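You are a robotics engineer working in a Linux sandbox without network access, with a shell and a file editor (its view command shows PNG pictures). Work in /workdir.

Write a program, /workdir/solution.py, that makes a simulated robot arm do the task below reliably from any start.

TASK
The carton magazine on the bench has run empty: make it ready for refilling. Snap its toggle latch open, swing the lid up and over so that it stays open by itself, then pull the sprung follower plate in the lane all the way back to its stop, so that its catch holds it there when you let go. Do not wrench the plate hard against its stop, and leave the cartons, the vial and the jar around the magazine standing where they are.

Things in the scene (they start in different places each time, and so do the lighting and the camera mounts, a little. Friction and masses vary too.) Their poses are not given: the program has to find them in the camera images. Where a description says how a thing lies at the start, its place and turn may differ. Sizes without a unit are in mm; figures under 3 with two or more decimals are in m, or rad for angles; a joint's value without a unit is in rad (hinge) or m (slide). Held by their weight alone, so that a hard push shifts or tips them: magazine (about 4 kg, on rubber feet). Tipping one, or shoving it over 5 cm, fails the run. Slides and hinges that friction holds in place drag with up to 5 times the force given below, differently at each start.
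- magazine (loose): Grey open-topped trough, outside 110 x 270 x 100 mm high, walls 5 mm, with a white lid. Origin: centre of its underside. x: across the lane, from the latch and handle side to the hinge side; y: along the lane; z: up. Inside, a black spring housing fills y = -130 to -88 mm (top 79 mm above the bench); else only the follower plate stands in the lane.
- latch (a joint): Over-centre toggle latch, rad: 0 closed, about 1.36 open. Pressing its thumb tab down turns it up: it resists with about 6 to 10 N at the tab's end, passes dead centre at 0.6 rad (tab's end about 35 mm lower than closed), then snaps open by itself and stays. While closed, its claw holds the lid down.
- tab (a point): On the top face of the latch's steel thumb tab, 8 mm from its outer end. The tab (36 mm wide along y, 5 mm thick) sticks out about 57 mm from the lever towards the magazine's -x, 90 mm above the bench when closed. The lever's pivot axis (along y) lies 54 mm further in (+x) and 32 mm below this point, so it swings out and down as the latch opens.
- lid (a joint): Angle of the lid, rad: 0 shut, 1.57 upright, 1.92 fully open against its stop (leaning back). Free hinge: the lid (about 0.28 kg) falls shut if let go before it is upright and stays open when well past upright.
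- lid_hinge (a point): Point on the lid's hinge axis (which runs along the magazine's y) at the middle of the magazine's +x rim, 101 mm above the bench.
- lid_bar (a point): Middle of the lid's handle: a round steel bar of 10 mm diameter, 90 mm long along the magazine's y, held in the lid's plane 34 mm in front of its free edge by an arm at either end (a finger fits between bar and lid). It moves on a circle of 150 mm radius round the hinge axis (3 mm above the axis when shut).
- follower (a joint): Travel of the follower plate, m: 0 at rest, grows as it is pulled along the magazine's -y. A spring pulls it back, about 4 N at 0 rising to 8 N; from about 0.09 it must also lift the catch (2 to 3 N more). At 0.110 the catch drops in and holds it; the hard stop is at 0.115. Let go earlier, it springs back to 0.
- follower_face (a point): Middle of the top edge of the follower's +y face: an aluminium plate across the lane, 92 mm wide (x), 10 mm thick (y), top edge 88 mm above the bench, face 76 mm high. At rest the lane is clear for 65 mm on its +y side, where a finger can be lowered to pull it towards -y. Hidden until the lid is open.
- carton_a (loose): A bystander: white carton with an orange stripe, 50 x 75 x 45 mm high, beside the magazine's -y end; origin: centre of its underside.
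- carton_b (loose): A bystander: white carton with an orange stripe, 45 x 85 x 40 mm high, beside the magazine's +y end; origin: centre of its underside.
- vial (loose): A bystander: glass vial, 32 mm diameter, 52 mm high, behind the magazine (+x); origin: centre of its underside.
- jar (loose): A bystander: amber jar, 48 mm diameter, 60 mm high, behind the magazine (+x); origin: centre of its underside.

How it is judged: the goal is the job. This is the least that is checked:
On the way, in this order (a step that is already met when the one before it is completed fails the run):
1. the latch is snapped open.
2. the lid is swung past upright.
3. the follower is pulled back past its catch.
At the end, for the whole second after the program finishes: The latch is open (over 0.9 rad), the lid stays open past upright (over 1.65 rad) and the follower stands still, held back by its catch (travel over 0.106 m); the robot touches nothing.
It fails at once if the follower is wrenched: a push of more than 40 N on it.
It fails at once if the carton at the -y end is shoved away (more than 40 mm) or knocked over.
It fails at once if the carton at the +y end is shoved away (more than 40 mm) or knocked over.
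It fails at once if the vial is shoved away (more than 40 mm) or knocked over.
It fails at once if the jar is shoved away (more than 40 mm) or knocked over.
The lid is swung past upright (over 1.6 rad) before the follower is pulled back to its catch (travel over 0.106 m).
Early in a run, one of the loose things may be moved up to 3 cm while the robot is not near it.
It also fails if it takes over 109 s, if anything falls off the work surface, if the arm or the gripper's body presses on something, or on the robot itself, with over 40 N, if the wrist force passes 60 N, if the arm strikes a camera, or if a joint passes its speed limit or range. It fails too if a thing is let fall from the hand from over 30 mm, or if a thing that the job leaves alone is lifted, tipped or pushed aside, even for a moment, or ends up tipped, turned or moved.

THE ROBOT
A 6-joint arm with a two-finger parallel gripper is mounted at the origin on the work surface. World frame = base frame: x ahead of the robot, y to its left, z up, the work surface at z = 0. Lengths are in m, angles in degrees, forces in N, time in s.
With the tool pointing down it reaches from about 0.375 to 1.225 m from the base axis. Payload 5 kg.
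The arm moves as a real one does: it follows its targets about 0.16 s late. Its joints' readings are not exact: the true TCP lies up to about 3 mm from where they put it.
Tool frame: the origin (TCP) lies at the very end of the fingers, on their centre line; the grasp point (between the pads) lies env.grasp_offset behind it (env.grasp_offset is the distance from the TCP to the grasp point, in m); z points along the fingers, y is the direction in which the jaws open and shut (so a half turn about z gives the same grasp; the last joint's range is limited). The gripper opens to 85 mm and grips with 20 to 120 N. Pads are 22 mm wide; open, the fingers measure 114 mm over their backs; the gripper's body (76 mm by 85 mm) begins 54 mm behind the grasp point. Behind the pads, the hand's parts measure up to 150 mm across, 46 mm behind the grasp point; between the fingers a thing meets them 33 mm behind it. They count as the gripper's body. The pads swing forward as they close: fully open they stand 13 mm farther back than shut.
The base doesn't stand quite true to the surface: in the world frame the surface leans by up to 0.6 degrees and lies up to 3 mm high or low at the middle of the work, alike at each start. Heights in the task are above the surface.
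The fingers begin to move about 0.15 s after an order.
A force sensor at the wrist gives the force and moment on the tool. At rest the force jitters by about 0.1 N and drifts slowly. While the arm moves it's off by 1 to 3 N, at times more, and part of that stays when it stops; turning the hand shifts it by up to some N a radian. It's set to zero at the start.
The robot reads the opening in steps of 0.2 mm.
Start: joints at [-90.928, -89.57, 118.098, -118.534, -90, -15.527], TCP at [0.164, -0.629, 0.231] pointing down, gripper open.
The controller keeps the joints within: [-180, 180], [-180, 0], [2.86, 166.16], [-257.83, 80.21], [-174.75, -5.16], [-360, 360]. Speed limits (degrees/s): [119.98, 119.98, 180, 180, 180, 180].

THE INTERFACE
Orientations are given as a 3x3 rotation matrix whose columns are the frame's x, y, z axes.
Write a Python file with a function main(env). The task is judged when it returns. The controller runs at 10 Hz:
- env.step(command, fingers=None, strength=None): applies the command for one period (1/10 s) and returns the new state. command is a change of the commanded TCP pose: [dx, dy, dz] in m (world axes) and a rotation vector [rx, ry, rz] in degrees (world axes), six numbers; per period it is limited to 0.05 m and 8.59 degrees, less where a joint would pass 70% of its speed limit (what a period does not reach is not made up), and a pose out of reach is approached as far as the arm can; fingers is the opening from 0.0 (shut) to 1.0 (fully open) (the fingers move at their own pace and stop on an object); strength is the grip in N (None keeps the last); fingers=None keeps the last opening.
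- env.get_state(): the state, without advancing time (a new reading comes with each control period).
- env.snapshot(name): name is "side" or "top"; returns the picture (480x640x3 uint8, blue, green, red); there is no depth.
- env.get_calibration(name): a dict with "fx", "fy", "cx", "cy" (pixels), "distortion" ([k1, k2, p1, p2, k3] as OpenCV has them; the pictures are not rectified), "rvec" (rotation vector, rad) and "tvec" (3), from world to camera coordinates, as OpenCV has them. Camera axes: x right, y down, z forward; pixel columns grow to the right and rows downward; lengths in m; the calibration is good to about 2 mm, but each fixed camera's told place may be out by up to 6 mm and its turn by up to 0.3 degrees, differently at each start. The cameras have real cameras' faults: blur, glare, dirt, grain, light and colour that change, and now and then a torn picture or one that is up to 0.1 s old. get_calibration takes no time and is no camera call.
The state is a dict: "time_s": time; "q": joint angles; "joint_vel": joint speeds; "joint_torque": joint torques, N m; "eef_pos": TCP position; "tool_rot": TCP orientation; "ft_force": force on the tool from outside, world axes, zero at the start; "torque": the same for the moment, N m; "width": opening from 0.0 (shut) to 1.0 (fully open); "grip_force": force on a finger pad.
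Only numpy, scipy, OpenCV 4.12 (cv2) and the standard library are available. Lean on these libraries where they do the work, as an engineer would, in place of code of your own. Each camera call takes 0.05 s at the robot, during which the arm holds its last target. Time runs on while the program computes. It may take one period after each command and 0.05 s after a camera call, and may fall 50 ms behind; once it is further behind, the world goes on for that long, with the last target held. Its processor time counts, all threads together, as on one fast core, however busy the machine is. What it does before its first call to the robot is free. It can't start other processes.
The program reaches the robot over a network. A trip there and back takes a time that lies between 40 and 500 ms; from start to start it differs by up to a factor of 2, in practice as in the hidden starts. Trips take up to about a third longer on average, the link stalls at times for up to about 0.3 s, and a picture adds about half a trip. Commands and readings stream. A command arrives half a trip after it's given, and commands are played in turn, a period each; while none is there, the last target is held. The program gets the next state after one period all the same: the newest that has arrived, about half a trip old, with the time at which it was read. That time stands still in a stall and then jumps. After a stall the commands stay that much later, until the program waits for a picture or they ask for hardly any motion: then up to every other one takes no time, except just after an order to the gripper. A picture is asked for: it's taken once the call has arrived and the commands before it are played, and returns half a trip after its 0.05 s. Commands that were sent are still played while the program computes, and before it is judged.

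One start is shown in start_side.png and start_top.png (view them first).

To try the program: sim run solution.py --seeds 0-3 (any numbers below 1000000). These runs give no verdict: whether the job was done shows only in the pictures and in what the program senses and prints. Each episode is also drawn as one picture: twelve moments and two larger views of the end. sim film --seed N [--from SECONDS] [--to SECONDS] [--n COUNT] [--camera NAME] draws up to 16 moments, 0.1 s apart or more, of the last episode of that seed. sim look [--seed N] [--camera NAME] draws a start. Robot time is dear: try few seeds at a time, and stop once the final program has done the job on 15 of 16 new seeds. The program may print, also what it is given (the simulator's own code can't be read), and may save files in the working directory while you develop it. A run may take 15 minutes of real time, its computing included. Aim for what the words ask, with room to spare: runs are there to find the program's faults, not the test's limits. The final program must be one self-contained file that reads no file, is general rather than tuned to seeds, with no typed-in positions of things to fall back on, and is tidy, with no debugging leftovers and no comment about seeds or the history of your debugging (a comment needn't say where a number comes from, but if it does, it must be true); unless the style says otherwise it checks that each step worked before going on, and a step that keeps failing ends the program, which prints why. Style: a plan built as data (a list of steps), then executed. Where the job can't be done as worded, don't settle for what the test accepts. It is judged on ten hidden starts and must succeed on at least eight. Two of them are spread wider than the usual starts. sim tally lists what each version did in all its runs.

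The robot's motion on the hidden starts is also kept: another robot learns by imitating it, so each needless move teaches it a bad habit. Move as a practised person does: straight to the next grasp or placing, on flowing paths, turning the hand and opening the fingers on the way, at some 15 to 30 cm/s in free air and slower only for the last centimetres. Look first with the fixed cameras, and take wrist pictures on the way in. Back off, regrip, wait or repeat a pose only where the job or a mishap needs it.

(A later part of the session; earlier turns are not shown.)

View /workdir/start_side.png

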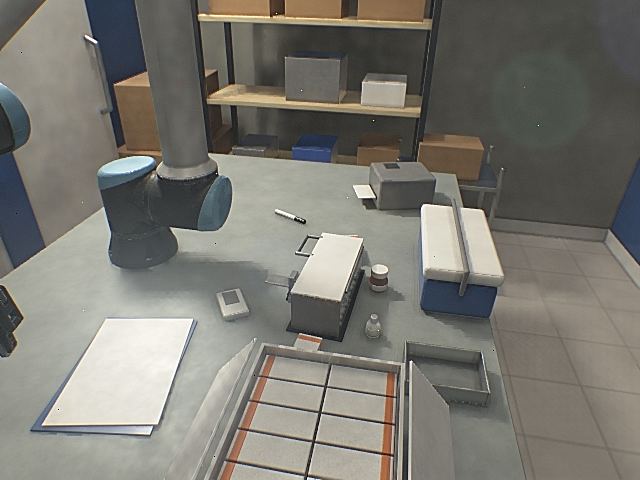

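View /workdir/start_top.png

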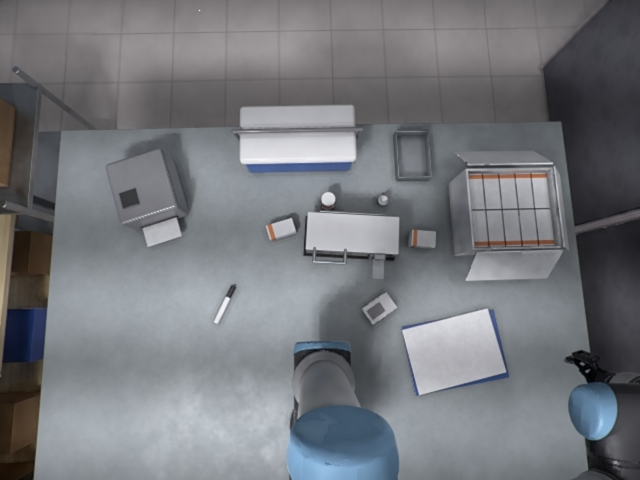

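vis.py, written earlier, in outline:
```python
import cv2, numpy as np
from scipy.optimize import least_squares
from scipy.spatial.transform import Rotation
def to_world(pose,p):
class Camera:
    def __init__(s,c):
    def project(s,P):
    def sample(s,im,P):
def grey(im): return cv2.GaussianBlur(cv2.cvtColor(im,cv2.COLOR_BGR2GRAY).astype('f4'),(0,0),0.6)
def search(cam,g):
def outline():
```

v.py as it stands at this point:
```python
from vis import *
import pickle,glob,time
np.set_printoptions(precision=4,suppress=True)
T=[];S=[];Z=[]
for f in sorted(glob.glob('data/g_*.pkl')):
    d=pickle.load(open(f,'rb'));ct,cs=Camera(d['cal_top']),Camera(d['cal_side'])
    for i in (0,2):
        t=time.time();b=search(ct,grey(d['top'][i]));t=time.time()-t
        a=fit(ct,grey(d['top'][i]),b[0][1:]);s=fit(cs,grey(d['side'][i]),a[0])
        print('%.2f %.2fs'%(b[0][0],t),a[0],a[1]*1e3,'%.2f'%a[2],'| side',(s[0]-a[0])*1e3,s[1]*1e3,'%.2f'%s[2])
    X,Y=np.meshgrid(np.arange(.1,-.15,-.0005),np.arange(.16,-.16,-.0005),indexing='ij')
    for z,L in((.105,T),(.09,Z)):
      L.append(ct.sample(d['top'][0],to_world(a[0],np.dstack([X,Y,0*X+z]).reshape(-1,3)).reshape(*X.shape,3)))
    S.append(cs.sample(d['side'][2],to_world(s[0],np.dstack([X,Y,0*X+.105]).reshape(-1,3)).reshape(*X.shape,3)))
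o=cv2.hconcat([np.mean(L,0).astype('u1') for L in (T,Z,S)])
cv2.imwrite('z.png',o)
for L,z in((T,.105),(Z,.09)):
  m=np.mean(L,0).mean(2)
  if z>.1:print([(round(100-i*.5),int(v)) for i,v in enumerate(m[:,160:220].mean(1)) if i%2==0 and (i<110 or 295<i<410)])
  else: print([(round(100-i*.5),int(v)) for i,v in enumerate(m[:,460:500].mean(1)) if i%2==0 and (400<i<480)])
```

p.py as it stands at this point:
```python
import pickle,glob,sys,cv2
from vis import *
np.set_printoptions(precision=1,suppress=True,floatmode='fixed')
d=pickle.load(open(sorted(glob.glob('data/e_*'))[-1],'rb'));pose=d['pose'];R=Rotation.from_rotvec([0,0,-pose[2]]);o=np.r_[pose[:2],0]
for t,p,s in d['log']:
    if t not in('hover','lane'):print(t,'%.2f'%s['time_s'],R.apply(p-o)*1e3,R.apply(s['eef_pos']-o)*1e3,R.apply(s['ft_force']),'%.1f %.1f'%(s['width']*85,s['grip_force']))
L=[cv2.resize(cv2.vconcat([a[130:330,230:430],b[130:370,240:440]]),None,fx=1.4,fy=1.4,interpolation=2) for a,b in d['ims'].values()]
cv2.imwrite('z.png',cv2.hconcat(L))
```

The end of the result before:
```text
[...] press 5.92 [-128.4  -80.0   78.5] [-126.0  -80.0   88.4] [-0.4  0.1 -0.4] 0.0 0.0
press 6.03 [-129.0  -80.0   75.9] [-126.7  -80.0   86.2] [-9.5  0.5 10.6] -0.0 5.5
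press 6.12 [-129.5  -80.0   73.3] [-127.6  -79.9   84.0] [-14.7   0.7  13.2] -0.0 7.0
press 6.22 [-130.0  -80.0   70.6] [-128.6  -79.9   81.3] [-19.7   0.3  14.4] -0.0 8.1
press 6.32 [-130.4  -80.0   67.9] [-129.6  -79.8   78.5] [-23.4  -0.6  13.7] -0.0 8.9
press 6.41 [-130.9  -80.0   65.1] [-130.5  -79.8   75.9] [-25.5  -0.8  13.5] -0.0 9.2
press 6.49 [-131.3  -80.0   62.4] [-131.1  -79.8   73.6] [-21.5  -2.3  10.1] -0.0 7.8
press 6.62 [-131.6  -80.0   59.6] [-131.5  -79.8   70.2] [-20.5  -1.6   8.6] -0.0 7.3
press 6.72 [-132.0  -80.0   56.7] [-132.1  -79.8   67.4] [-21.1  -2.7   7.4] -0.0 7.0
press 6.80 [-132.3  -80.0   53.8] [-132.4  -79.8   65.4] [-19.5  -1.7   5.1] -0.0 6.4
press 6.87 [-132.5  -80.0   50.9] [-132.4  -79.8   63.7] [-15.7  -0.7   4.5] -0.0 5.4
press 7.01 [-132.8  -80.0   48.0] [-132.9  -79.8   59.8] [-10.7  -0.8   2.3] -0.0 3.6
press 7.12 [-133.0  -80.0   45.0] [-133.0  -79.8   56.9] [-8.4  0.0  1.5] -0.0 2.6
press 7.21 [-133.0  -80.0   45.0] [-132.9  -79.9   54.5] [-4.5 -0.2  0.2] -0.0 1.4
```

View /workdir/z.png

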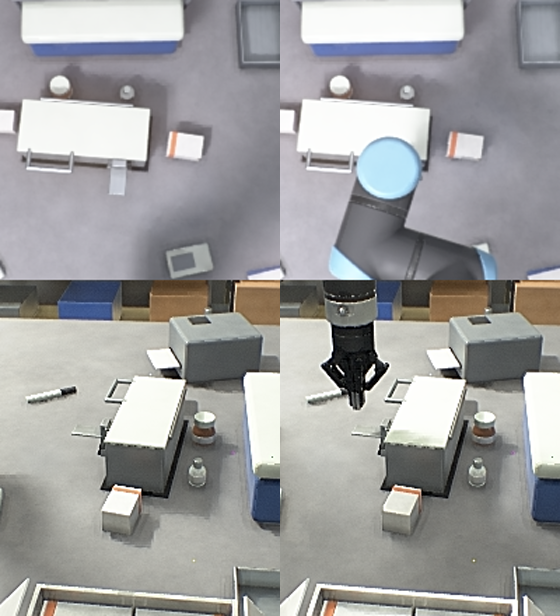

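```bash
cd /workdir; sim film --seed 1 --from 5.8 --to 7.35 --n 6; python3 -c "
import pickle,glob,cv2
d=pickle.load(open(sorted(glob.glob('data/e_*'))[-1],'rb'))
cv2.imwrite('z.png',cv2.resize(d['ims']['b'][1][140:280,250:380],None,fx=7,fy=7,interpolation=2))"
```

View /workdir/pics/film_9_1.png

View /workdir/z.png

```text
picture: /workdir/pics/part_0_1.png
```

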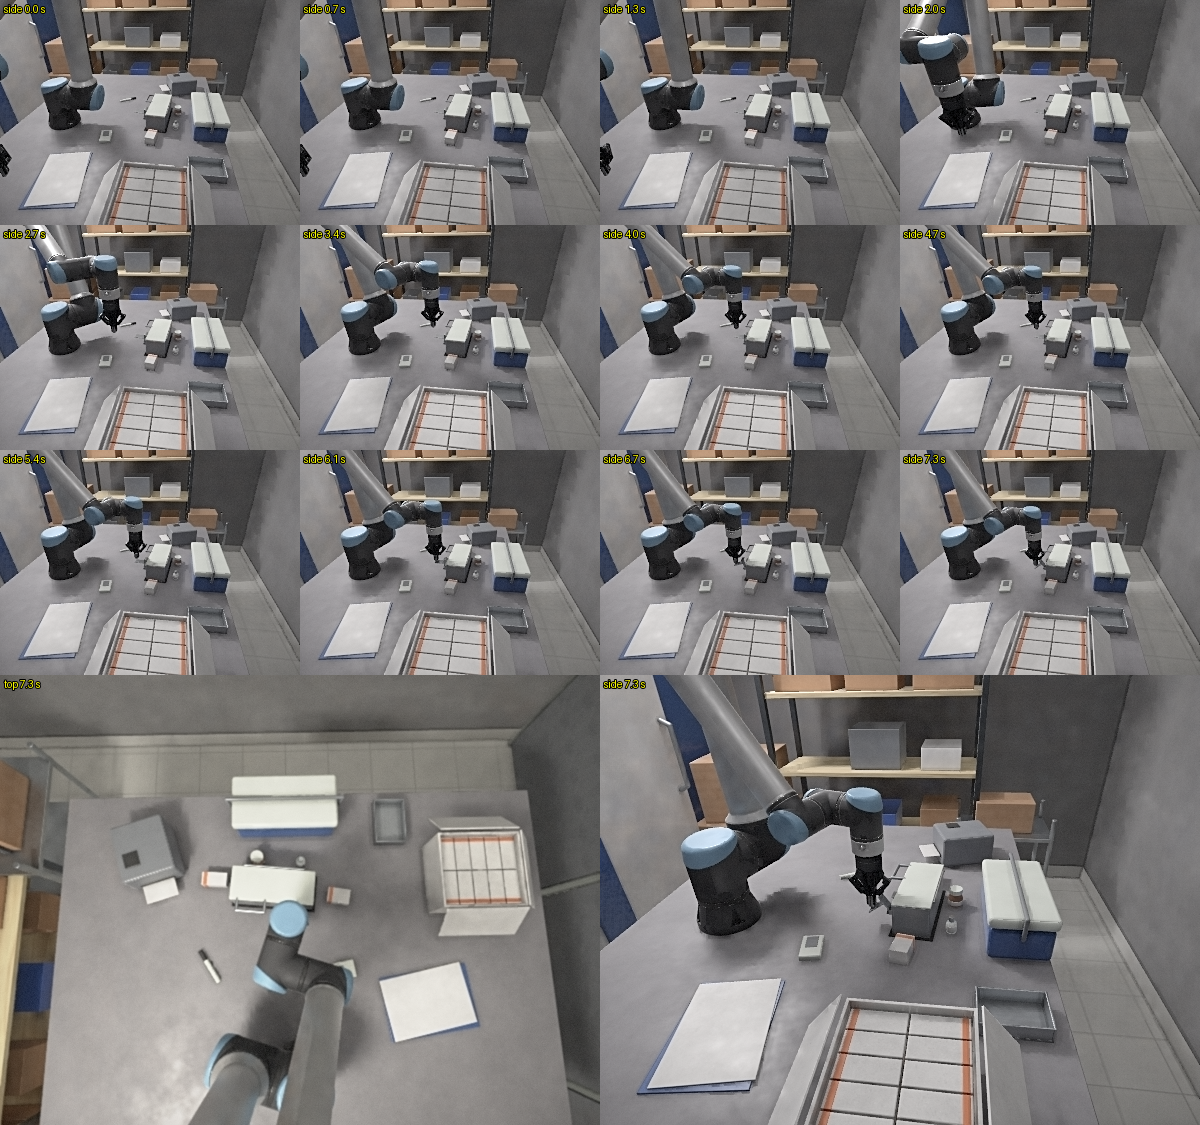

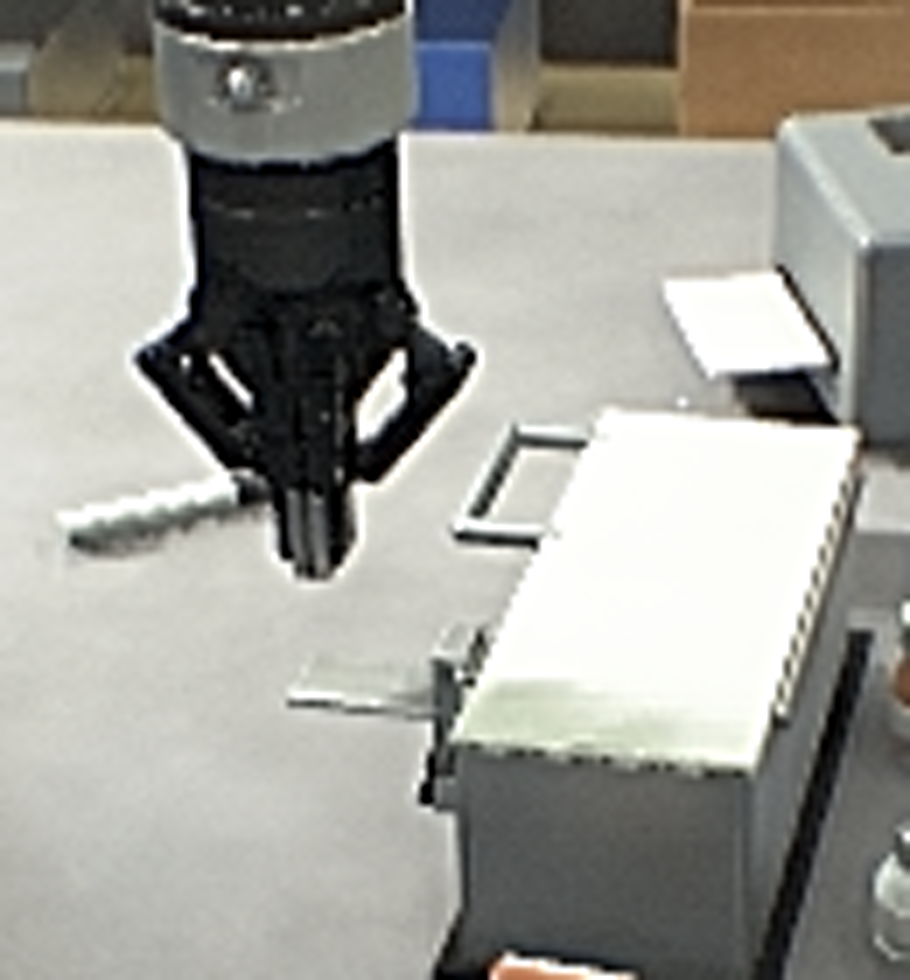

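```bash
cd /workdir; cat > v.py <<'E'
from vis import *
import pickle,glob
d=pickle.load(open(sorted(glob.glob('data/e_*'))[-1],'rb'))
tcp=[p for t,p,s in d['log'] if t=='hover'][-1];ct=Camera(d['ct']);cs=Camera(d['cs']);print(tcp)
X,Y=np.meshgrid(np.arange(.08,-.08,-.0004),np.arange(.08,-.08,-.0004),indexing='ij')
a=ct.sample(d['ims']['b'][0],np.dstack([X,Y,0*X+.345])+tcp)
b=np.clip((a[...,0].astype(float)-a[...,2])*2+100,0,255).astype('u1')
c=cs.sample(d['ims']['b'][1],np.dstack([-Y,0*X,X+.345])+tcp)
o=[a,cv2.merge([b]*3),c]
for i in o:cv2.drawMarker(i,(200,200),(0,0,255))
cv2.imwrite('z.png',cv2.hconcat(o))
E
python3 v.py
```

View /workdir/z.png

```text
[0.45854229 0.03458386 0.13      ]
```

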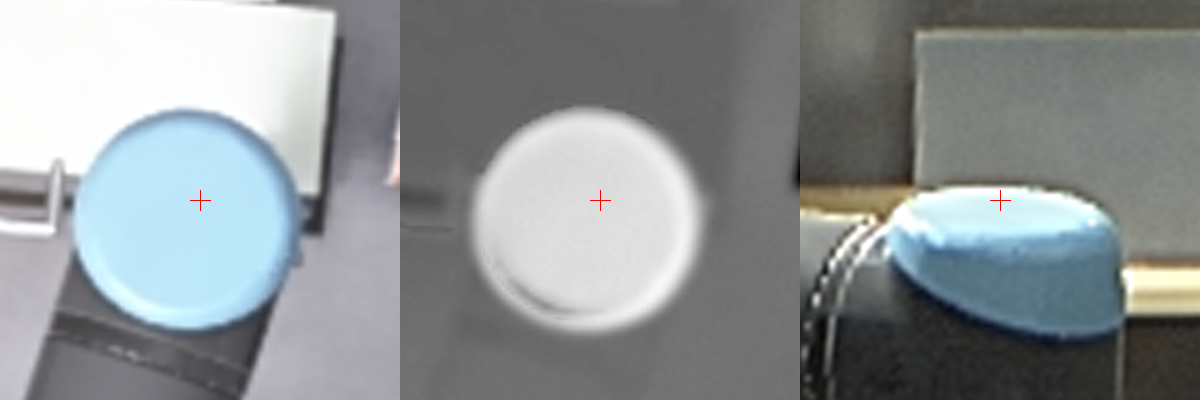

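```bash
cd /workdir; cat > solution.py <<'E'
"""Make the carton magazine ready for refilling: open its latch and lid, then cock its follower.

The magazine is found by the outline of its lid. The wrist's blue cap, seen in the same picture,
ties the camera to the arm. The job itself is the list PLAN at the end of this file.
Lengths are in m, angles in rad, forces in N. Points are in the magazine's frame unless stated.
"""
from collections import namedtuple

import cv2
import numpy as np
from scipy.optimize import least_squares
from scipy.spatial.transform import Rotation

# The magazine.
LID_HALF = np.array([0.056, 0.136])
LID_TOP = 0.106
LATCH_PIVOT = np.array([-0.067, -0.080, 0.058])
TAB_RISE = 0.032                  # top face of the closed tab above the pivot
HINGE = np.array([0.060, 0.065, 0.101])     # on the lid's axis, abreast of the bar's middle
BAR_RADIUS = 0.150                # of the circle that the bar moves on
BAR_DIAMETER = 0.010
LID_SHUT, LID_RELEASE = 0.02, 1.88          # angles of the bar about the hinge
FOLLOWER_FACE = 0.065             # y at rest
FOLLOWER_STOP = 0.115

# The robot.
PERIOD = 0.1
FULL_OPENING = 0.085
PAD_HALF = 0.011
GRIP = 20.0
CAP_HEIGHT, CAP_RADIUS = 0.333, 0.046       # outline of the wrist's cap, above the TCP
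TOOL_DOWN = Rotation.from_matrix([[0, -1, 0], [-1, 0, 0], [0, 0, -1]])   # jaws along world x
JAWS_ACROSS, JAWS_ALONG = 0.0, np.pi / 2    # turn of the hand relative to the lane
TURN_LEVER = 0.2                  # path length that a radian of turn counts for
FAST, NEAR, ACCELERATION = 0.27, 0.08, 0.7
BUMP = 15.0                       # force that stops a move through free air
STIFFNESS = 8000.0                # N/m, of a finger against the magazine


class StepFailed(Exception):
    """A step did not have the effect it should have."""


def about_z(angle):
    return Rotation.from_rotvec([0.0, 0.0, angle])


def to_world(pose, points):
    """Carry points from the frame at pose (x, y, yaw) into the world."""
    return np.asarray(points) @ about_z(pose[2]).as_matrix().T + [pose[0], pose[1], 0.0]


# ---------------------------------------------------------------------------------- seeing

class View:
    """One picture together with the calibration of its camera."""

    def __init__(self, env, name):
        self.calibration = env.get_calibration(name)
        picture = cv2.GaussianBlur(env.snapshot(name).astype(np.float32), (0, 0), 0.6)
        self.grey = cv2.cvtColor(picture, cv2.COLOR_BGR2GRAY)
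        self.blueness = picture[..., 0] - picture[..., 2]

    def sample(self, channel, points):
        """The values of a picture channel at a 2-D grid of world points."""
        c = self.calibration
        matrix = np.array([[c["fx"], 0, c["cx"]], [0, c["fy"], c["cy"]], [0, 0, 1]])
        pixels, _ = cv2.projectPoints(points.reshape(-1, 3), np.asarray(c["rvec"]),
                                      np.asarray(c["tvec"]), matrix, np.asarray(c["distortion"]))
        pixels = pixels.reshape(*points.shape[:2], 2).astype(np.float32)
        return cv2.remap(channel, pixels, None, cv2.INTER_CUBIC, borderMode=cv2.BORDER_REPLICATE)

    def fit_outline(self, channel, points, normals, motions, reach):
        """Fit an outline, brighter inside than outside, to the edges within reach of it.

        Column j of motions tells how far parameter j moves each world point along its normal.
        Returns the parameters, and for each point whether it then lies on an edge.
        """
        offsets = np.arange(-reach, reach + 1e-6, 0.0005)
        profiles = self.sample(channel, points[:, None] + offsets[:, None] * normals[:, None])
        fall = cv2.GaussianBlur(-np.gradient(profiles, axis=1), (5, 3), 0)
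        peak = fall.argmax(axis=1)
        found = (peak > 0) & (peak < len(offsets) - 1) & (fall.max(axis=1) > 0.5)
        fit = least_squares(lambda p: (motions @ p - offsets[peak]) * found,
                            np.zeros(motions.shape[1]), jac=lambda p: motions * found[:, None],
                            loss="cauchy", f_scale=0.001).x
        return fit, found & (np.abs(motions @ fit - offsets[peak]) < 0.002)


def search_lid(view, centre, span, yaws):
    """The pose (x, y, yaw) within span of centre that best explains the edges as the lid's."""
    cell = 0.003
    size = 2 * int((span + LID_HALF[1] + 0.02) / cell) + 1
    middle = size // 2
    ticks = np.linspace(-middle * cell, middle * cell, size)
    x, y = np.meshgrid(centre[0] + ticks, centre[1] + ticks)
    plan = view.sample(view.grey, np.dstack([x, y, np.full_like(x, LID_TOP)]))
    allowed = np.hypot(*np.meshgrid(ticks, ticks)) <= span
    hx, hy = np.round(LID_HALF / cell).astype(int)
    candidates = []
    for yaw in yaws:
        turn = cv2.getRotationMatrix2D((middle, middle), np.degrees(yaw), 1.0)
        turned = cv2.warpAffine(plan, turn, (size, size), borderMode=cv2.BORDER_REPLICATE)
        gx, gy = cv2.Sobel(turned, -1, 1, 0), cv2.Sobel(turned, -1, 0, 1)
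        strength = cv2.magnitude(gx, gy) + 24.0
        ex, ey = cv2.blur(gx / strength, (1, 2 * hy - 3)), cv2.blur(gy / strength, (2 * hx - 3, 1))
        sides = [np.roll(ex, hx, 1), -np.roll(ex, -hx, 1), np.roll(ey, hy, 0), -np.roll(ey, -hy, 0)]
        _, score, _, at = cv2.minMaxLoc((sum(sides) + np.minimum.reduce(sides)) * allowed)
        shift = (cv2.invertAffineTransform(turn) @ [*at, 1] - middle) * cell
        candidates.append((score, *(centre[:2] + shift), yaw))
    return np.array(max(candidates)[1:])


def lid_outline():
    """Points and outward normals round the lid's top face."""
    points, normals = [], []
    for axis in (0, 1):
        across, along = np.eye(3)[axis], np.eye(3)[1 - axis]
        half = LID_HALF[1 - axis] - 0.006
        for normal in (across, -across):
            for place in np.linspace(-half, half, int(half / 0.0025)):
                points.append(normal * LID_HALF[axis] + place * along + [0, 0, LID_TOP])
                normals.append(normal)
    return np.array(points), np.array(normals)


def fit_lid(view, pose):
    """Refine the magazine's pose; also returns the share of the lid's outline that was seen."""
    points, normals = lid_outline()
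    motions = np.c_[normals[:, :2], np.cross(points, normals)[:, 2]]
    for reach in (0.010, 0.005, 0.003):
        (dx, dy, dyaw), seen = view.fit_outline(view.grey, to_world(pose, points),
                                                about_z(pose[2]).apply(normals), motions, reach)
        pose = np.r_[to_world(pose, [dx, dy, 0.0])[:2], pose[2] + dyaw]
    return pose, seen.mean()


def fit_cap(view, tcp):
    """Where the wrist's cap appears (x, y) relative to the TCP, and the share of it seen."""
    angles = np.linspace(0, 2 * np.pi, 72, endpoint=False)
    normals = np.c_[np.cos(angles), np.sin(angles), np.zeros_like(angles)]
    motions = np.c_[normals[:, :2], np.ones_like(angles)]
    circle = np.array([0.0, 0.0, CAP_RADIUS])
    for reach in (0.018, 0.005):
        rim = tcp + [circle[0], circle[1], CAP_HEIGHT] + circle[2] * normals
        change, seen = view.fit_outline(view.blueness, rim, normals, motions, reach)
        circle += change
    return circle[:2], seen.mean()


# ---------------------------------------------------------------------------------- moving

# A waypoint: the hand goes there at speed, rounding the corner within blend of it. The opening
# is ordered on setting out for it. None keeps the turn or the opening as it is.
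Way = namedtuple("Way", "point speed blend turn opening", defaults=(FAST, 0.0, None, None))


def time_path(knots, speeds, blends):
    """Targets, a period apart, along a polyline with rounded corners, and the leg each lies on."""
    legs = np.diff(knots, axis=0)
    lengths = np.maximum(np.linalg.norm(legs, axis=1), 1e-9)
    units = legs / lengths[:, None]
    u = np.linspace(0, 1, 30, endpoint=False)[:, None]
    curve, leg_of, start = [], [], knots[0]
    for i, corner in enumerate(knots[1:-1]):
        before, after = (min(blends[i], 0.49 * lengths[j]) * units[j] for j in (i, i + 1))
        curve += [start + u * (corner - before - start),
                  corner - (1 - u) ** 2 * before + u ** 2 * after]
        leg_of += [i] * (len(u) * 3 // 2) + [i + 1] * (len(u) // 2)
        start = corner + after
    curve = np.vstack(curve + [start + u * (knots[-1] - start), knots[-1]])
    leg_of = np.array(leg_of + [len(legs) - 1] * (len(u) + 1))

    chords = np.diff(curve, axis=0)
    gaps = np.maximum(np.linalg.norm(chords, axis=1), 1e-9)
    bend = np.linalg.norm(np.diff(chords / gaps[:, None], axis=0), axis=1) / gaps[1:]
    speed = np.minimum(np.array(speeds)[leg_of], np.r_[0, np.sqrt(ACCELERATION / (bend + 1e-6)), 0])
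    gain = 2 * ACCELERATION * np.r_[0, np.cumsum(gaps)]
    speeding_up = np.minimum.accumulate(speed ** 2 - gain) + gain
    slowing_down = np.minimum.accumulate((speed ** 2 + gain)[::-1])[::-1] - gain
    speed = np.sqrt(np.maximum(np.minimum(speeding_up, slowing_down), 1e-10))
    times = np.r_[0, np.cumsum(2 * gaps / (speed[1:] + speed[:-1]))]
    ticks = np.linspace(0, times[-1], int(np.ceil(times[-1] / PERIOD)) + 1)[1:]
    targets = np.column_stack([np.interp(ticks, times, column) for column in curve.T])
    return targets, leg_of[np.searchsorted(times, ticks)]


class Robot:
    """The arm, pointing down, moved and felt in the frame of the magazine as last seen."""

    def __init__(self, env):
        self.env = env
        self.state = env.get_state()
        self.target = np.array(self.state["eef_pos"])
        self.rotation = Rotation.from_matrix(self.state["tool_rot"])
        self.yaw = (self.rotation * TOOL_DOWN.inv()).as_rotvec()[2]
        self.magazine = None
        self.force_zero = np.zeros(3)

    def local(self, point):
        return about_z(-self.magazine[2]).apply(point - np.r_[self.magazine[:2], 0.0])

    @property
    def tip(self):
        return self.local(self.state["eef_pos"])

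    @property
    def aim(self):
        return self.local(self.target)

    @property
    def force(self):
        return about_z(-self.magazine[2]).apply(self.state["ft_force"] - self.force_zero)

    @property
    def opening(self):
        return self.state["width"] * FULL_OPENING

    def tare(self):
        self.force_zero = np.array(self.state["ft_force"])

    def command(self, target, yaw, opening=None):
        rotation = about_z(yaw) * TOOL_DOWN
        change = np.r_[target - self.target, (rotation * self.rotation.inv()).as_rotvec(degrees=True)]
        fingers = None if opening is None else opening / FULL_OPENING
        self.state = self.env.step(change, fingers, GRIP)
        self.target, self.yaw, self.rotation = target, yaw, rotation

    def hold(self, until, timeout, opening=None):
        """Stand still until the condition is met; returns whether it was."""
        for _ in range(round(timeout / PERIOD)):
            self.command(self.target, self.yaw, opening)
            if until():
                return True
        return False

    def move(self, ways, limit=BUMP, until=lambda: False):
        """Flow through the waypoints; returns True if the condition ended the move early."""
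        knots = [np.r_[self.target, self.yaw * TURN_LEVER]]
        for way in ways:
            turn = knots[-1][3] if way.turn is None else (self.magazine[2] + way.turn) * TURN_LEVER
            knots.append(np.r_[to_world(self.magazine, way.point), turn])
        targets, legs = time_path(np.array(knots), [w.speed for w in ways], [w.blend for w in ways])
        ordered = None
        for target, leg in zip(targets, legs):
            opening = ways[leg].opening if leg != ordered else None
            ordered = leg
            self.command(target[:3], target[3] / TURN_LEVER, opening)
            if np.linalg.norm(self.force) > limit:
                felt = self.force
                self.move([Way(self.tip + 0.002 * felt / np.linalg.norm(felt))], limit=np.inf)
                raise StepFailed(f"unexpected force of {np.round(felt)} N")
            if until():
                return True
        return False


# ---------------------------------------------------------------------------------- the steps

ABOVE_TAB = LATCH_PIVOT + [-0.057, 0.0, 0.082]


def on_bar(angle):
    """The TCP when the pads hold the bar, which stands at this angle about the hinge."""
    return HINGE + BAR_RADIUS * np.array([-np.cos(angle), 0.0, np.sin(angle)]) - [0, 0, 0.014]


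def in_lane(travel, height=0.068):
    """The TCP when the side of the shut fingers holds the follower at this travel."""
    return np.array([-0.004, FOLLOWER_FACE + PAD_HALF - travel, height])


def find_magazine(robot):
    """Search the bench in front of the robot for the lid."""
    view = View(robot.env, "top")
    pose = search_lid(view, np.array([0.6, 0.0]), 0.27, np.radians(np.arange(-60, 61, 3)))
    robot.magazine, seen = fit_lid(view, pose)
    if seen < 0.6:
        raise StepFailed("no lid in the picture")


def go_to_latch(robot):
    """Bring the shut fingers over the tab, staying high until near it."""
    start = robot.aim
    high = np.r_[start[:2] + 0.75 * (ABOVE_TAB - start)[:2], max(start[2], ABOVE_TAB[2])]
    robot.move([Way(high, blend=0.15, turn=JAWS_ALONG, opening=0.0), Way(ABOVE_TAB)])


def sight_magazine(robot):
    """Measure the magazine, which may have been moved, relative to the hand."""
    robot.hold(lambda: False, 0.3)
    view = View(robot.env, "top")
    yaws = robot.magazine[2] + np.radians(np.arange(-15, 16, 3))
    pose, lid_seen = fit_lid(view, search_lid(view, robot.magazine, 0.05, yaws))
    offset, cap_seen = fit_cap(view, robot.target)
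    if lid_seen < 0.4 or cap_seen < 0.6:
        raise StepFailed(f"only {lid_seen:.0%} of the lid and {cap_seen:.0%} of the wrist seen")
    robot.magazine = pose - np.r_[offset, 0.0]


def press_latch(robot):
    """Press the tab along its arc through dead centre, then give way to the snapping lever."""
    # (outward, up) from the pivot, of the pads' inner edge. It drifts outward on the tab, so
    # that friction helps the lever round.
    arc = [(0.046, 0.041), (0.055, 0.027), (0.0605, 0.012), (0.063, -0.002), (0.066, -0.014),
           (0.080, -0.018)]
    points = [LATCH_PIVOT + [-out - PAD_HALF, 0.0, up] for out, up in arc]
    ways = [Way(points[0], 0.15, 0.008, JAWS_ALONG)] + [Way(p, 0.05, 0.008) for p in points[1:]]
    pressed = []

    def note_contact():
        if np.linalg.norm(robot.force) > 3.0:
            pressed.append(robot.tip[2])

    robot.tare()
    robot.move(ways, limit=35.0, until=note_contact)
    if not pressed or min(pressed) > LATCH_PIVOT[2] + 0.6 * TAB_RISE:
        raise StepFailed("the tab was not felt on its way down")


def grasp_bar(robot):
    """Go up and over to the lid's bar, turning the hand on the way, and close on it."""
    start, bar = robot.aim, on_bar(LID_SHUT)
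    robot.move([Way([start[0], start[1], 0.15], blend=0.04),
                Way([bar[0], bar[1], 0.15], blend=0.03, turn=JAWS_ACROSS, opening=0.026),
                Way(bar + [0, 0, 0.025], blend=0.005), Way(bar, NEAR)])
    robot.tare()
    robot.hold(lambda: robot.state["grip_force"] > 0.4 * GRIP, 1.5, opening=0.0)
    robot.hold(lambda: False, 0.5)
    if abs(robot.opening - BAR_DIAMETER) > 0.005:
        raise StepFailed(f"the fingers closed to {robot.opening * 1000:.0f} mm, not on the bar")


def swing_lid(robot):
    """Carry the bar, which turns between the pads, round the hinge to just short of the stop."""
    angles = np.linspace(LID_SHUT, LID_RELEASE, 20)[1:]
    robot.move([Way(on_bar(a), NEAR if a < 0.15 else 0.18, 0.01) for a in angles], limit=35.0)
    if abs(robot.opening - BAR_DIAMETER) > 0.005:
        raise StepFailed("the bar slipped from the fingers")


def release_bar(robot):
    if not robot.hold(lambda: robot.opening > BAR_DIAMETER + 0.004, 1.5, opening=0.032):
        raise StepFailed("the fingers did not open")


def enter_lane(robot):
    """Lift off the bar and lower the shut fingers into the lane in front of the follower."""
    clear = on_bar(LID_RELEASE) + [0, 0, 0.045]
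    robot.move([Way(clear, blend=0.02), Way(in_lane(-0.02, clear[2]), blend=0.06),
                Way(in_lane(-0.02, 0.11), blend=0.01, opening=0.0), Way(in_lane(-0.02), 0.12)])


def pull_follower(robot):
    """Draw the follower back until its stop is felt."""
    robot.tare()
    robot.move([Way(in_lane(0.005), 0.04, 0.002), Way(in_lane(0.108), 0.10)], limit=25.0)
    robot.move([Way(in_lane(0.120), 0.004)], limit=35.0, until=lambda: robot.force[1] > 14.0)


def let_go(robot):
    """Ease off the follower and check that it stays behind."""
    robot.move([Way(in_lane(0.09), 0.04)], limit=40.0)
    robot.hold(lambda: False, 0.5)
    if robot.force[1] > 4.0:
        raise StepFailed("the follower came back with the fingers")


def withdraw(robot):
    robot.move([Way(in_lane(0.08, 0.16))])


Step = namedtuple("Step", "action")

PLAN = [Step(f) for f in (find_magazine, go_to_latch, sight_magazine, press_latch, grasp_bar, swing_lid,
                          release_bar, enter_lane, pull_follower, let_go, withdraw)]


def main(env):
    robot = Robot(env)
    for step in PLAN:
        try:
            step.action(robot)
        except StepFailed as e:
            print(step.action.__name__, e)
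            return
E
cat > wrap.txt <<'E'

import pickle,time,sys
_main=main
class _Env:
    def __init__(s,e): s.e=e;s.log=[];s.ims=[];s.grasp_offset=e.grasp_offset;s.r=None
    def _tag(s):
        f=sys._getframe()
        while f.f_back and f.f_back.f_code.co_name!='main': f=f.f_back
        if f.f_back and 'robot' in f.f_back.f_locals: s.r=f.f_back.f_locals['robot']
        return f.f_code.co_name
    def get_state(s): return s.e.get_state()
    def get_calibration(s,n): return s.e.get_calibration(n)
    def snapshot(s,n):
        im=s.e.snapshot(n);s.ims.append((s._tag(),n,im,s.e.get_calibration(n),s.r.target.copy(),s.e.get_state()));return im
    def step(s,c,f=None,g=None):
        st=s.e.step(c,f,g);s.log.append((s._tag(),s.r.target+c[:3],st,s.r.magazine.copy(),s.r.force_zero.copy(),f));return st
def main(env):
    e=_Env(env)
    try:
        _main(e)
        for n in('top','side'): e.ims.append(('end',n,env.snapshot(n),env.get_calibration(n),e.r.target.copy(),env.get_state()))
    finally:
        n='data/r_%d.pkl'%(time.time()*1000);print(n)
        pickle.dump(dict(log=e.log,ims=e.ims),open(n,'wb'))
E
cat > run.sh <<'E'
cat solution.py wrap.txt > dev.py; sim run dev.py --seeds $1
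E
cat > p.py <<'E'
import pickle,glob,sys,cv2
from solution import *
np.set_printoptions(precision=1,suppress=True,floatmode='fixed')
d=pickle.load(open(sorted(glob.glob('data/r_*'))[int(sys.argv[1])],'rb'))
for t,p,s,pose,z,f in d['log']:
    R=about_z(-pose[2]);o=np.r_[pose[:2],0]
    if len(sys.argv)<3 or t in sys.argv[2:]:print(t[:6],'%.2f'%s['time_s'],R.apply(p-o)*1e3,R.apply(s['eef_pos']-o)*1e3,R.apply(s['ft_force']-z),'%.1f %.1f'%(s['width']*85,s['grip_force']),f or '')
E
sh run.sh 1; python3 p.py -1
```

```text
seed 1: ran (15.53 s, 0.15 s of it while the program computed)
  peaks (forces smoothed over 0.04 s; joint_speed as a share of its limit): {'wrist_N': 43.07, 'joint_speed': 0.45}
  printed:
    swing_lid unexpected force of [-17.   1.  31.] N
    data/r_1799216903210.pkl
seed 1 drawn, picture: /workdir/pics/film_10_1.png
1 run
go_to_ 0.52 [-343.5 -763.1  231.3] [-345.4 -769.2  231.3] [-0.2  0.0 -0.1] 85.0 0.0 
go_to_ 0.57 [-341.5 -757.0  231.3] [-345.4 -769.2  231.3] [ 0.1 -0.1  0.1] 85.0 0.0 
go_to_ 0.69 [-337.1 -743.2  231.3] [-345.4 -769.2  231.3] [-0.1 -0.2 -0.0] 85.0 0.0 
go_to_ 0.82 [-330.6 -723.0  231.3] [-344.5 -766.4  231.3] [-0.3 -0.1 -0.5] 82.7 0.0 
go_to_ 0.87 [-323.3 -700.4  231.3] [-343.8 -764.1  231.3] [-0.1 -0.1 -0.1] 76.3 0.0 
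go_to_ 1.02 [-316.0 -677.5  231.3] [-339.9 -752.0  231.3] [-0.3 -1.4  0.3] 55.1 0.0 
go_to_ 1.12 [-308.6 -654.7  231.3] [-335.1 -737.3  231.4] [-0.4 -0.5 -0.2] 39.8 0.0 
go_to_ 1.18 [-301.3 -631.8  231.3] [-331.4 -726.0  231.4] [-0.9 -0.7 -0.3] 29.5 0.0 
go_to_ 1.32 [-293.9 -609.0  231.3] [-322.6 -698.9  231.6] [-0.0 -0.3  0.7] 8.4 0.0 
go_to_ 1.42 [-286.6 -586.1  231.3] [-315.3 -676.6  231.6] [ 0.6  0.0 -0.2] 0.0 0.0 
go_to_ 1.52 [-279.3 -563.2  231.3] [-308.0 -653.9  231.6] [ 0.1 -0.4  0.2] 0.0 0.0 
go_to_ 1.61 [-271.9 -540.4  231.3] [-301.3 -633.0  231.6] [-0.8  1.4 -0.9] 0.0 0.0 
go_to_ 1.72 [-264.6 -517.5  231.3] [-293.3 -608.2  231.6] [-0.4 -0.3 -0.3] 0.0 0.0 
go_to_ 1.80 [-257.2 -494.7  231.3] [-287.1 -589.2  231.6] [-0.6  0.6  1.0] 0.0 0.0 
go_to_ 1.89 [-249.9 -471.8  231.3] [-280.4 -568.2  231.6] [-0.1  0.1  0.8] 0.0 0.0 
go_to_ 2.02 [-242.5 -449.0  231.3] [-271.2 -539.7  231.6] [-0.1  0.2 -0.3] 0.0 0.0 
go_to_ 2.12 [-235.2 -426.1  231.3] [-263.8 -516.8  231.6] [-0.3  0.5 -0.4] 0.0 0.0 
go_to_ 2.19 [-227.9 -403.3  231.3] [-258.3 -499.7  231.6] [ 0.8  1.3 -0.5] 0.0 0.0 
go_to_ 2.32 [-220.5 -380.4  231.3] [-249.1 -471.1  231.5] [0.9 0.6 0.4] 0.0 0.0 
go_to_ 2.42 [-213.1 -357.4  230.9] [-241.7 -448.3  231.6] [ 0.3 -0.5  0.5] 0.0 0.0 
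go_to_ 2.52 [-205.7 -334.2  229.7] [-234.3 -425.4  231.5] [-0.2  0.4  1.0] 0.0 0.0 
go_to_ 2.58 [-198.2 -310.8  227.6] [-230.1 -412.1  231.5] [ 0.2  1.1 -0.3] 0.0 0.0 
go_to_ 2.66 [-190.6 -287.2  224.4] [-223.9 -393.1  231.4] [0.3 0.3 1.1] 0.0 0.0 
go_to_ 2.82 [-183.0 -263.5  220.1] [-212.2 -356.7  230.7] [-0.4 -0.2  1.0] 0.0 0.0 
go_to_ 2.92 [-175.3 -239.8  214.4] [-204.7 -333.5  229.3] [-0.3 -0.1  0.1] 0.0 0.0 
go_to_ 3.02 [-167.7 -216.1  207.3] [-197.2 -310.1  227.1] [ 0.2  0.2 -0.3] 0.0 0.0 
go_to_ 3.12 [-160.2 -192.8  198.4] [-189.6 -286.7  223.8] [ 0.7 -0.0  0.4] 0.0 0.0 
go_to_ 3.22 [-152.9 -169.9  187.6] [-181.9 -263.0  219.4] [ 0.6  0.6 -0.3] 0.0 0.0 
go_to_ 3.32 [-145.7 -147.6  175.8] [-174.3 -239.4  213.6] [-0.2  0.4 -0.2] 0.0 0.0 
go_to_ 3.42 [-138.5 -125.2  164.0] [-166.7 -215.9  206.4] [1.0 0.7 0.9] 0.0 0.0 
go_to_ 3.49 [-132.2 -105.4  153.5] [-161.1 -198.5  199.8] [ 0.1 -0.1 -0.5] 0.0 0.0 
go_to_ 3.61 [-127.6  -91.3  146.0] [-152.5 -171.8  187.8] [ 0.8  1.5 -1.1] 0.0 0.0 
go_to_ 3.71 [-124.9  -82.9  141.5] [-146.1 -151.2  177.4] [ 0.1  0.1 -0.2] 0.0 0.0 
go_to_ 3.82 [-124.0  -80.0  140.0] [-138.9 -128.8  165.8] [ 1.0  0.5 -0.4] 0.0 0.0 
sight_ 3.90 [-124.0  -80.0  140.0] [-134.0 -112.9  157.4] [-0.4  0.9 -0.6] 0.0 0.0 
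sight_ 4.02 [-124.0  -80.0  140.0] [-128.7  -95.6  148.1] [ 0.1  1.2 -0.8] 0.0 0.0 
sight_ 4.10 [-124.0  -80.0  140.0] [-126.3  -87.5  143.9] [ 0.0  1.1 -0.7] 0.0 0.0 
press_ 4.62 [-130.8  -73.8  136.9] [-131.3  -73.3  140.0] [ 0.0 -0.8  0.6] 0.0 0.0 
press_ 4.71 [-129.1  -75.3  127.5] [-131.3  -73.3  140.0] [-0.0 -1.0  0.6] 0.0 0.0 
press_ 4.81 [-126.6  -77.6  113.6] [-131.3  -73.3  140.0] [-0.2 -0.7  0.8] 0.0 0.0 
press_ 4.91 [-125.1  -79.3  102.6] [-131.0  -73.5  138.7] [-0.3 -0.6  1.3] 0.0 0.0 
press_ 5.03 [-126.0  -79.8   97.0] [-129.7  -74.6  132.5] [-0.2 -0.8  1.7] 0.0 0.0 
press_ 5.12 [-128.0  -80.0   92.7] [-128.0  -76.1  123.3] [ 0.1 -0.8  1.0] 0.0 0.0 
press_ 5.22 [-130.4  -80.0   88.9] [-126.4  -77.8  112.4] [ 0.3 -0.5  0.3] 0.0 0.0 
press_ 5.31 [-132.7  -80.0   84.6] [-125.9  -79.0  104.1] [-0.1 -0.8  0.1] 0.0 0.0 
press_ 5.42 [-134.7  -80.0   80.3] [-126.7  -79.7   97.3] [ 0.3 -0.9  0.2] 0.0 0.0 
press_ 5.49 [-136.3  -80.0   75.8] [-127.8  -79.9   94.3] [ 0.4 -0.7  0.5] 0.0 0.0 
press_ 5.62 [-137.8  -80.0   71.3] [-130.3  -80.0   89.0] [-0.1 -0.5  0.7] 0.0 0.0 
press_ 5.71 [-139.0  -80.0   66.6] [-132.2  -80.0   85.3] [-5.3 -0.5  8.3] -0.0 4.1 
press_ 5.81 [-139.9  -80.0   61.9] [-134.4  -80.0   80.8] [-6.6 -0.9  8.2] -0.0 4.2 
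press_ 5.92 [-140.9  -80.0   57.2] [-136.5  -80.0   75.6] [-6.5 -0.7  6.1] -0.0 3.6 
press_ 6.03 [-141.9  -80.0   52.5] [-137.8  -80.0   71.4] [-5.3 -1.1  5.3] -0.0 3.0 
press_ 6.12 [-143.2  -80.0   47.9] [-138.9  -80.0   67.6] [-4.0 -0.7  4.3] -0.0 2.3 
press_ 6.22 [-146.2  -80.0   44.3] [-139.7  -80.0   63.2] [-2.1 -0.6  3.4] -0.0 1.5 
press_ 6.32 [-150.5  -80.0   42.2] [-140.5  -80.0   58.7] [ 0.4 -0.8  1.7] -0.0 0.5 
press_ 6.41 [-155.1  -80.0   40.8] [-141.4  -80.0   54.4] [ 0.3 -0.6  1.9] -0.0 0.3 
press_ 6.49 [-158.0  -80.0   40.0] [-142.6  -80.0   50.6] [ 0.5 -0.9  0.7] -0.0 0.1 
grasp_ 6.62 [-158.0  -80.0   43.4] [-146.0  -80.0   45.5] [ 0.5 -0.4  0.6] 0.0 0.0 
grasp_ 6.72 [-158.0  -80.0   53.2] [-149.9  -80.0   43.0] [ 0.2 -1.2  1.0] 0.0 0.0 
grasp_ 6.80 [-158.0  -80.0   69.6] [-153.0  -80.0   41.7] [-0.2 -0.5 -0.1] 0.0 0.0 
grasp_ 6.87 [-158.0  -80.0   92.6] [-155.3  -80.0   40.9] [ 0.1 -0.5  0.2] 0.0 0.0 
grasp_ 7.01 [-158.0  -79.9  115.9] [-157.7  -80.0   43.5] [-0.1 -0.9 -0.2] 0.0 0.0 
grasp_ 7.12 [-157.1  -78.2  132.3] [-158.0  -80.0   52.2] [-0.7  0.0  0.1] 0.0 0.0 
grasp_ 7.21 [-155.4  -74.5  142.8] [-157.9  -80.0   65.2] [-0.3 -0.9 -0.8] 0.0 0.0 0.30588235294117644
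grasp_ 7.33 [-152.7  -68.7  148.8] [-157.5  -80.1   88.4] [-0.2 -1.4  0.5] 0.0 0.0 
grasp_ 7.39 [-148.6  -59.9  150.0] [-157.3  -80.0  102.8] [-0.2 -1.6  1.0] 0.0 0.0 
grasp_ 7.51 [-143.6  -49.3  150.0] [-156.5  -78.4  124.2] [-0.1 -1.7  1.9] 0.0 0.0 
grasp_ 7.61 [-138.6  -38.6  150.0] [-155.2  -75.4  137.1] [-0.3 -1.1  0.9] 8.3 0.0 
grasp_ 7.72 [-133.5  -27.8  150.0] [-152.7  -69.6  145.4] [ 0.0 -1.2  1.8] 24.4 0.0 
grasp_ 7.82 [-128.5  -17.1  150.0] [-149.1  -61.8  148.7] [-0.8 -1.0  2.2] 26.0 0.0 
grasp_ 7.92 [-123.4   -6.3  150.0] [-144.7  -52.2  149.7] [-0.7 -1.5  1.3] 26.0 0.0 
grasp_ 8.02 [-118.4    4.5  150.0] [-139.9  -41.8  150.0] [-0.4 -0.3  1.5] 26.0 0.0 
grasp_ 8.12 [-113.3   15.2  150.0] [-134.9  -31.2  150.1] [ 0.2 -0.7  1.0] 26.0 0.0 
grasp_ 8.22 [-108.3   26.0  150.0] [-129.5  -19.5  150.1] [-0.3 -0.9  0.5] 26.0 0.0 
grasp_ 8.30 [-103.2   36.7  150.0] [-125.7  -11.5  150.1] [-0.7 -0.3  1.4] 26.0 0.0 
grasp_ 8.43 [-98.3  47.3 150.0] [-119.4    2.0  150.1] [ 0.2 -1.2  0.9] 26.0 0.0 
grasp_ 8.53 [-94.1  56.1 149.6] [-114.3   12.7  150.1] [-0.3 -1.1  0.3] 26.0 0.0 
grasp_ 8.62 [-91.4  61.9 145.8] [-109.3   23.5  150.1] [ 0.4 -0.6  0.5] 26.0 0.0 
grasp_ 8.72 [-90.2  64.6 138.7] [-104.2   34.2  150.1] [ 0.1 -1.2  0.4] 26.0 0.0 
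grasp_ 8.82 [-90.0  65.0 128.4] [-99.8  43.7 150.0] [ 0.2 -1.7  0.8] 26.0 0.0 
grasp_ 8.91 [-90.0  65.0 116.5] [-95.9  51.9 149.4] [-0.6 -1.2  0.3] 26.0 0.0 
grasp_ 9.03 [-90.0  65.0 108.7] [-92.3  59.5 145.6] [ 0.1 -1.2  0.8] 26.0 0.0 
grasp_ 9.12 [-90.0  65.0 100.9] [-90.7  63.0 139.2] [-0.3 -0.6  1.5] 26.0 0.0 
grasp_ 9.22 [-90.0  65.0  93.3] [-90.1  64.3 130.7] [ 0.2 -0.9  1.5] 26.0 0.0 
grasp_ 9.27 [-90.0  65.0  90.0] [-89.9  64.7 125.4] [ 0.0 -0.7  0.5] 26.0 0.0 
grasp_ 9.42 [-90.0  65.0  90.0] [-90.0  64.9 111.4] [-0.3 -0.1 -0.1] 26.0 0.0 
grasp_ 9.53 [-90.0  65.0  90.0] [-89.9  65.0 102.7] [-0.4 -0.5  0.1] 26.0 0.0 
grasp_ 9.62 [-90.0  65.0  90.0] [-90.0  65.0  95.8] [-0.1 -0.7  0.3] 26.0 0.0 
grasp_ 9.72 [-90.0  65.0  90.0] [-90.1  65.0  92.1] [ 0.1 -0.5 -0.1] 26.0 0.0 
grasp_ 9.82 [-90.0  65.0  90.0] [-90.1  65.0  90.6] [-0.0 -0.4  0.2] 16.4 0.0 
grasp_ 9.90 [-90.0  65.0  90.0] [-90.8  65.2  89.9] [-16.9   1.3  19.1] 8.9 23.2 
grasp_ 9.97 [-90.0  65.0  90.0] [-90.7  65.2  89.9] [-18.5   1.1  19.3] 8.9 23.3 
grasp_ 10.09 [-90.0  65.0  90.0] [-90.7  65.2  89.9] [-18.8   0.9  19.9] 8.9 23.4 
grasp_ 10.20 [-90.0  65.0  90.0] [-90.7  65.2  89.9] [-18.9   0.6  20.0] 8.9 23.4 
grasp_ 10.28 [-90.0  65.0  90.0] [-90.7  65.2  89.9] [-18.9   0.8  19.8] 8.9 23.4 
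grasp_ 10.42 [-90.0  65.0  90.0] [-90.7  65.2  89.9] [-18.9   1.0  19.9] 8.9 23.4 
swing_ 10.53 [-89.7  65.0  93.4] [-90.7  65.2  89.9] [-19.3   0.8  19.9] 8.9 23.4 
swing_ 10.62 [-89.2  65.0 101.1] [-90.7  65.2  89.9] [-18.9   1.0  20.0] 8.9 23.4 
swing_ 10.71 [-88.1  65.0 109.7] [-90.7  65.2  89.9] [-18.9   0.9  19.9] 8.9 23.4 
swing_ 10.81 [-86.6  65.0 117.9] [-90.8  65.2  90.3] [-14.0   0.9   9.0] 8.9 22.2 
swing_ 10.91 [-84.5  65.0 126.7] [-90.8  65.1  92.5] [-6.9  2.2 -2.1] 8.9 21.2 
swing_ 11.02 [-81.5  65.0 136.1] [-90.4  65.1  98.8] [-8.9  1.9 -1.9] 8.9 21.2 
swing_ 11.12 [-78.7  65.0 143.7] [-89.5  65.1 107.1] [-11.1   2.0  -1.2] 8.9 21.2 
swing_ 11.20 [-74.6  65.0 152.7] [-88.5  65.1 113.2] [-12.8   2.1   0.1] 8.9 21.2 
swing_ 11.31 [-70.5  65.0 160.7] [-86.5  65.1 122.4] [-15.0   2.8   1.1] 8.9 21.2 
swing_ 11.42 [-66.1  65.0 167.9] [-83.9  65.2 132.0] [-17.3   2.5   2.7] 8.9 21.3 
swing_ 11.53 [-60.4  65.0 176.2] [-80.7  65.2 141.0] [-19.1   1.9   4.1] 8.9 21.4 
swing_ 11.62 [-55.3  65.0 182.7] [-77.2  65.2 148.9] [-19.2   2.1   5.5] 8.9 21.4 
swing_ 11.72 [-49.1  65.0 189.7] [-73.0  65.2 157.1] [-18.4   1.6   7.2] 8.9 21.4 
swing_ 11.82 [-42.3  65.0 196.5] [-68.0  65.2 165.6] [-18.4   2.4   8.2] 8.9 21.4 
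swing_ 11.93 [-36.2  65.0 201.8] [-62.7  65.3 173.5] [-17.9   2.2  10.0] 8.9 21.3 
swing_ 12.02 [-28.3  65.0 208.0] [-57.7  65.3 180.1] [-17.5   1.9  10.7] 8.9 21.4 
swing_ 12.10 [-21.1  65.0 213.0] [-52.7  65.3 186.0] [-17.6   2.7  11.3] 8.9 21.4 
swing_ 12.17 [-13.7  65.0 217.4] [-48.4  65.3 190.7] [-18.0   2.5  12.7] 8.9 21.4 
swing_ 12.27 [ -4.8  65.0 222.1] [-41.8  65.3 197.1] [-17.8   2.4  14.3] 8.9 21.4 
swing_ 12.41 [  2.6  65.0 225.4] [-31.7  65.3 205.7] [-17.6   1.7  17.5] 8.9 21.4 
swing_ 12.52 [ 11.6  65.0 228.8] [-23.6  65.3 211.7] [-17.3   1.9  19.9] 8.9 21.5 
swing_ 12.62 [ 20.6  65.0 231.5] [-15.8  65.3 216.6] [-16.3   1.6  21.6] 8.9 21.6 
swing_ 12.72 [ 28.5  65.0 233.5] [ -6.7  65.3 221.8] [-17.9   1.1  27.5] 8.9 22.2 
swing_ 12.82 [ 38.5  65.0 235.3] [  1.6  65.3 225.9] [-17.1   1.2  31.2] 8.9 22.6 
swing_ 12.90 [ 35.4  65.0 234.7] [  8.3  65.3 228.9] [-15.8   1.6  35.5] 8.9 23.2 
swing_ 12.98 [ 26.4  65.1 232.8] [ 16.0  65.3 232.0] [-11.2  -0.6  35.4] 8.9 23.1 
swing_ 13.11 [ 12.8  65.3 230.1] [ 27.2  65.3 235.4] [-9.1  1.3 33.2] 8.9 23.0 
swing_ 13.21 [  3.7  65.4 228.3] [ 34.7  65.2 236.8] [-5.3  1.1 30.7] 8.9 22.9 
swing_ 13.28 [  0.7  65.4 227.7] [ 36.0  65.3 237.0] [-3.9  1.5 29.6] 8.9 22.9
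```

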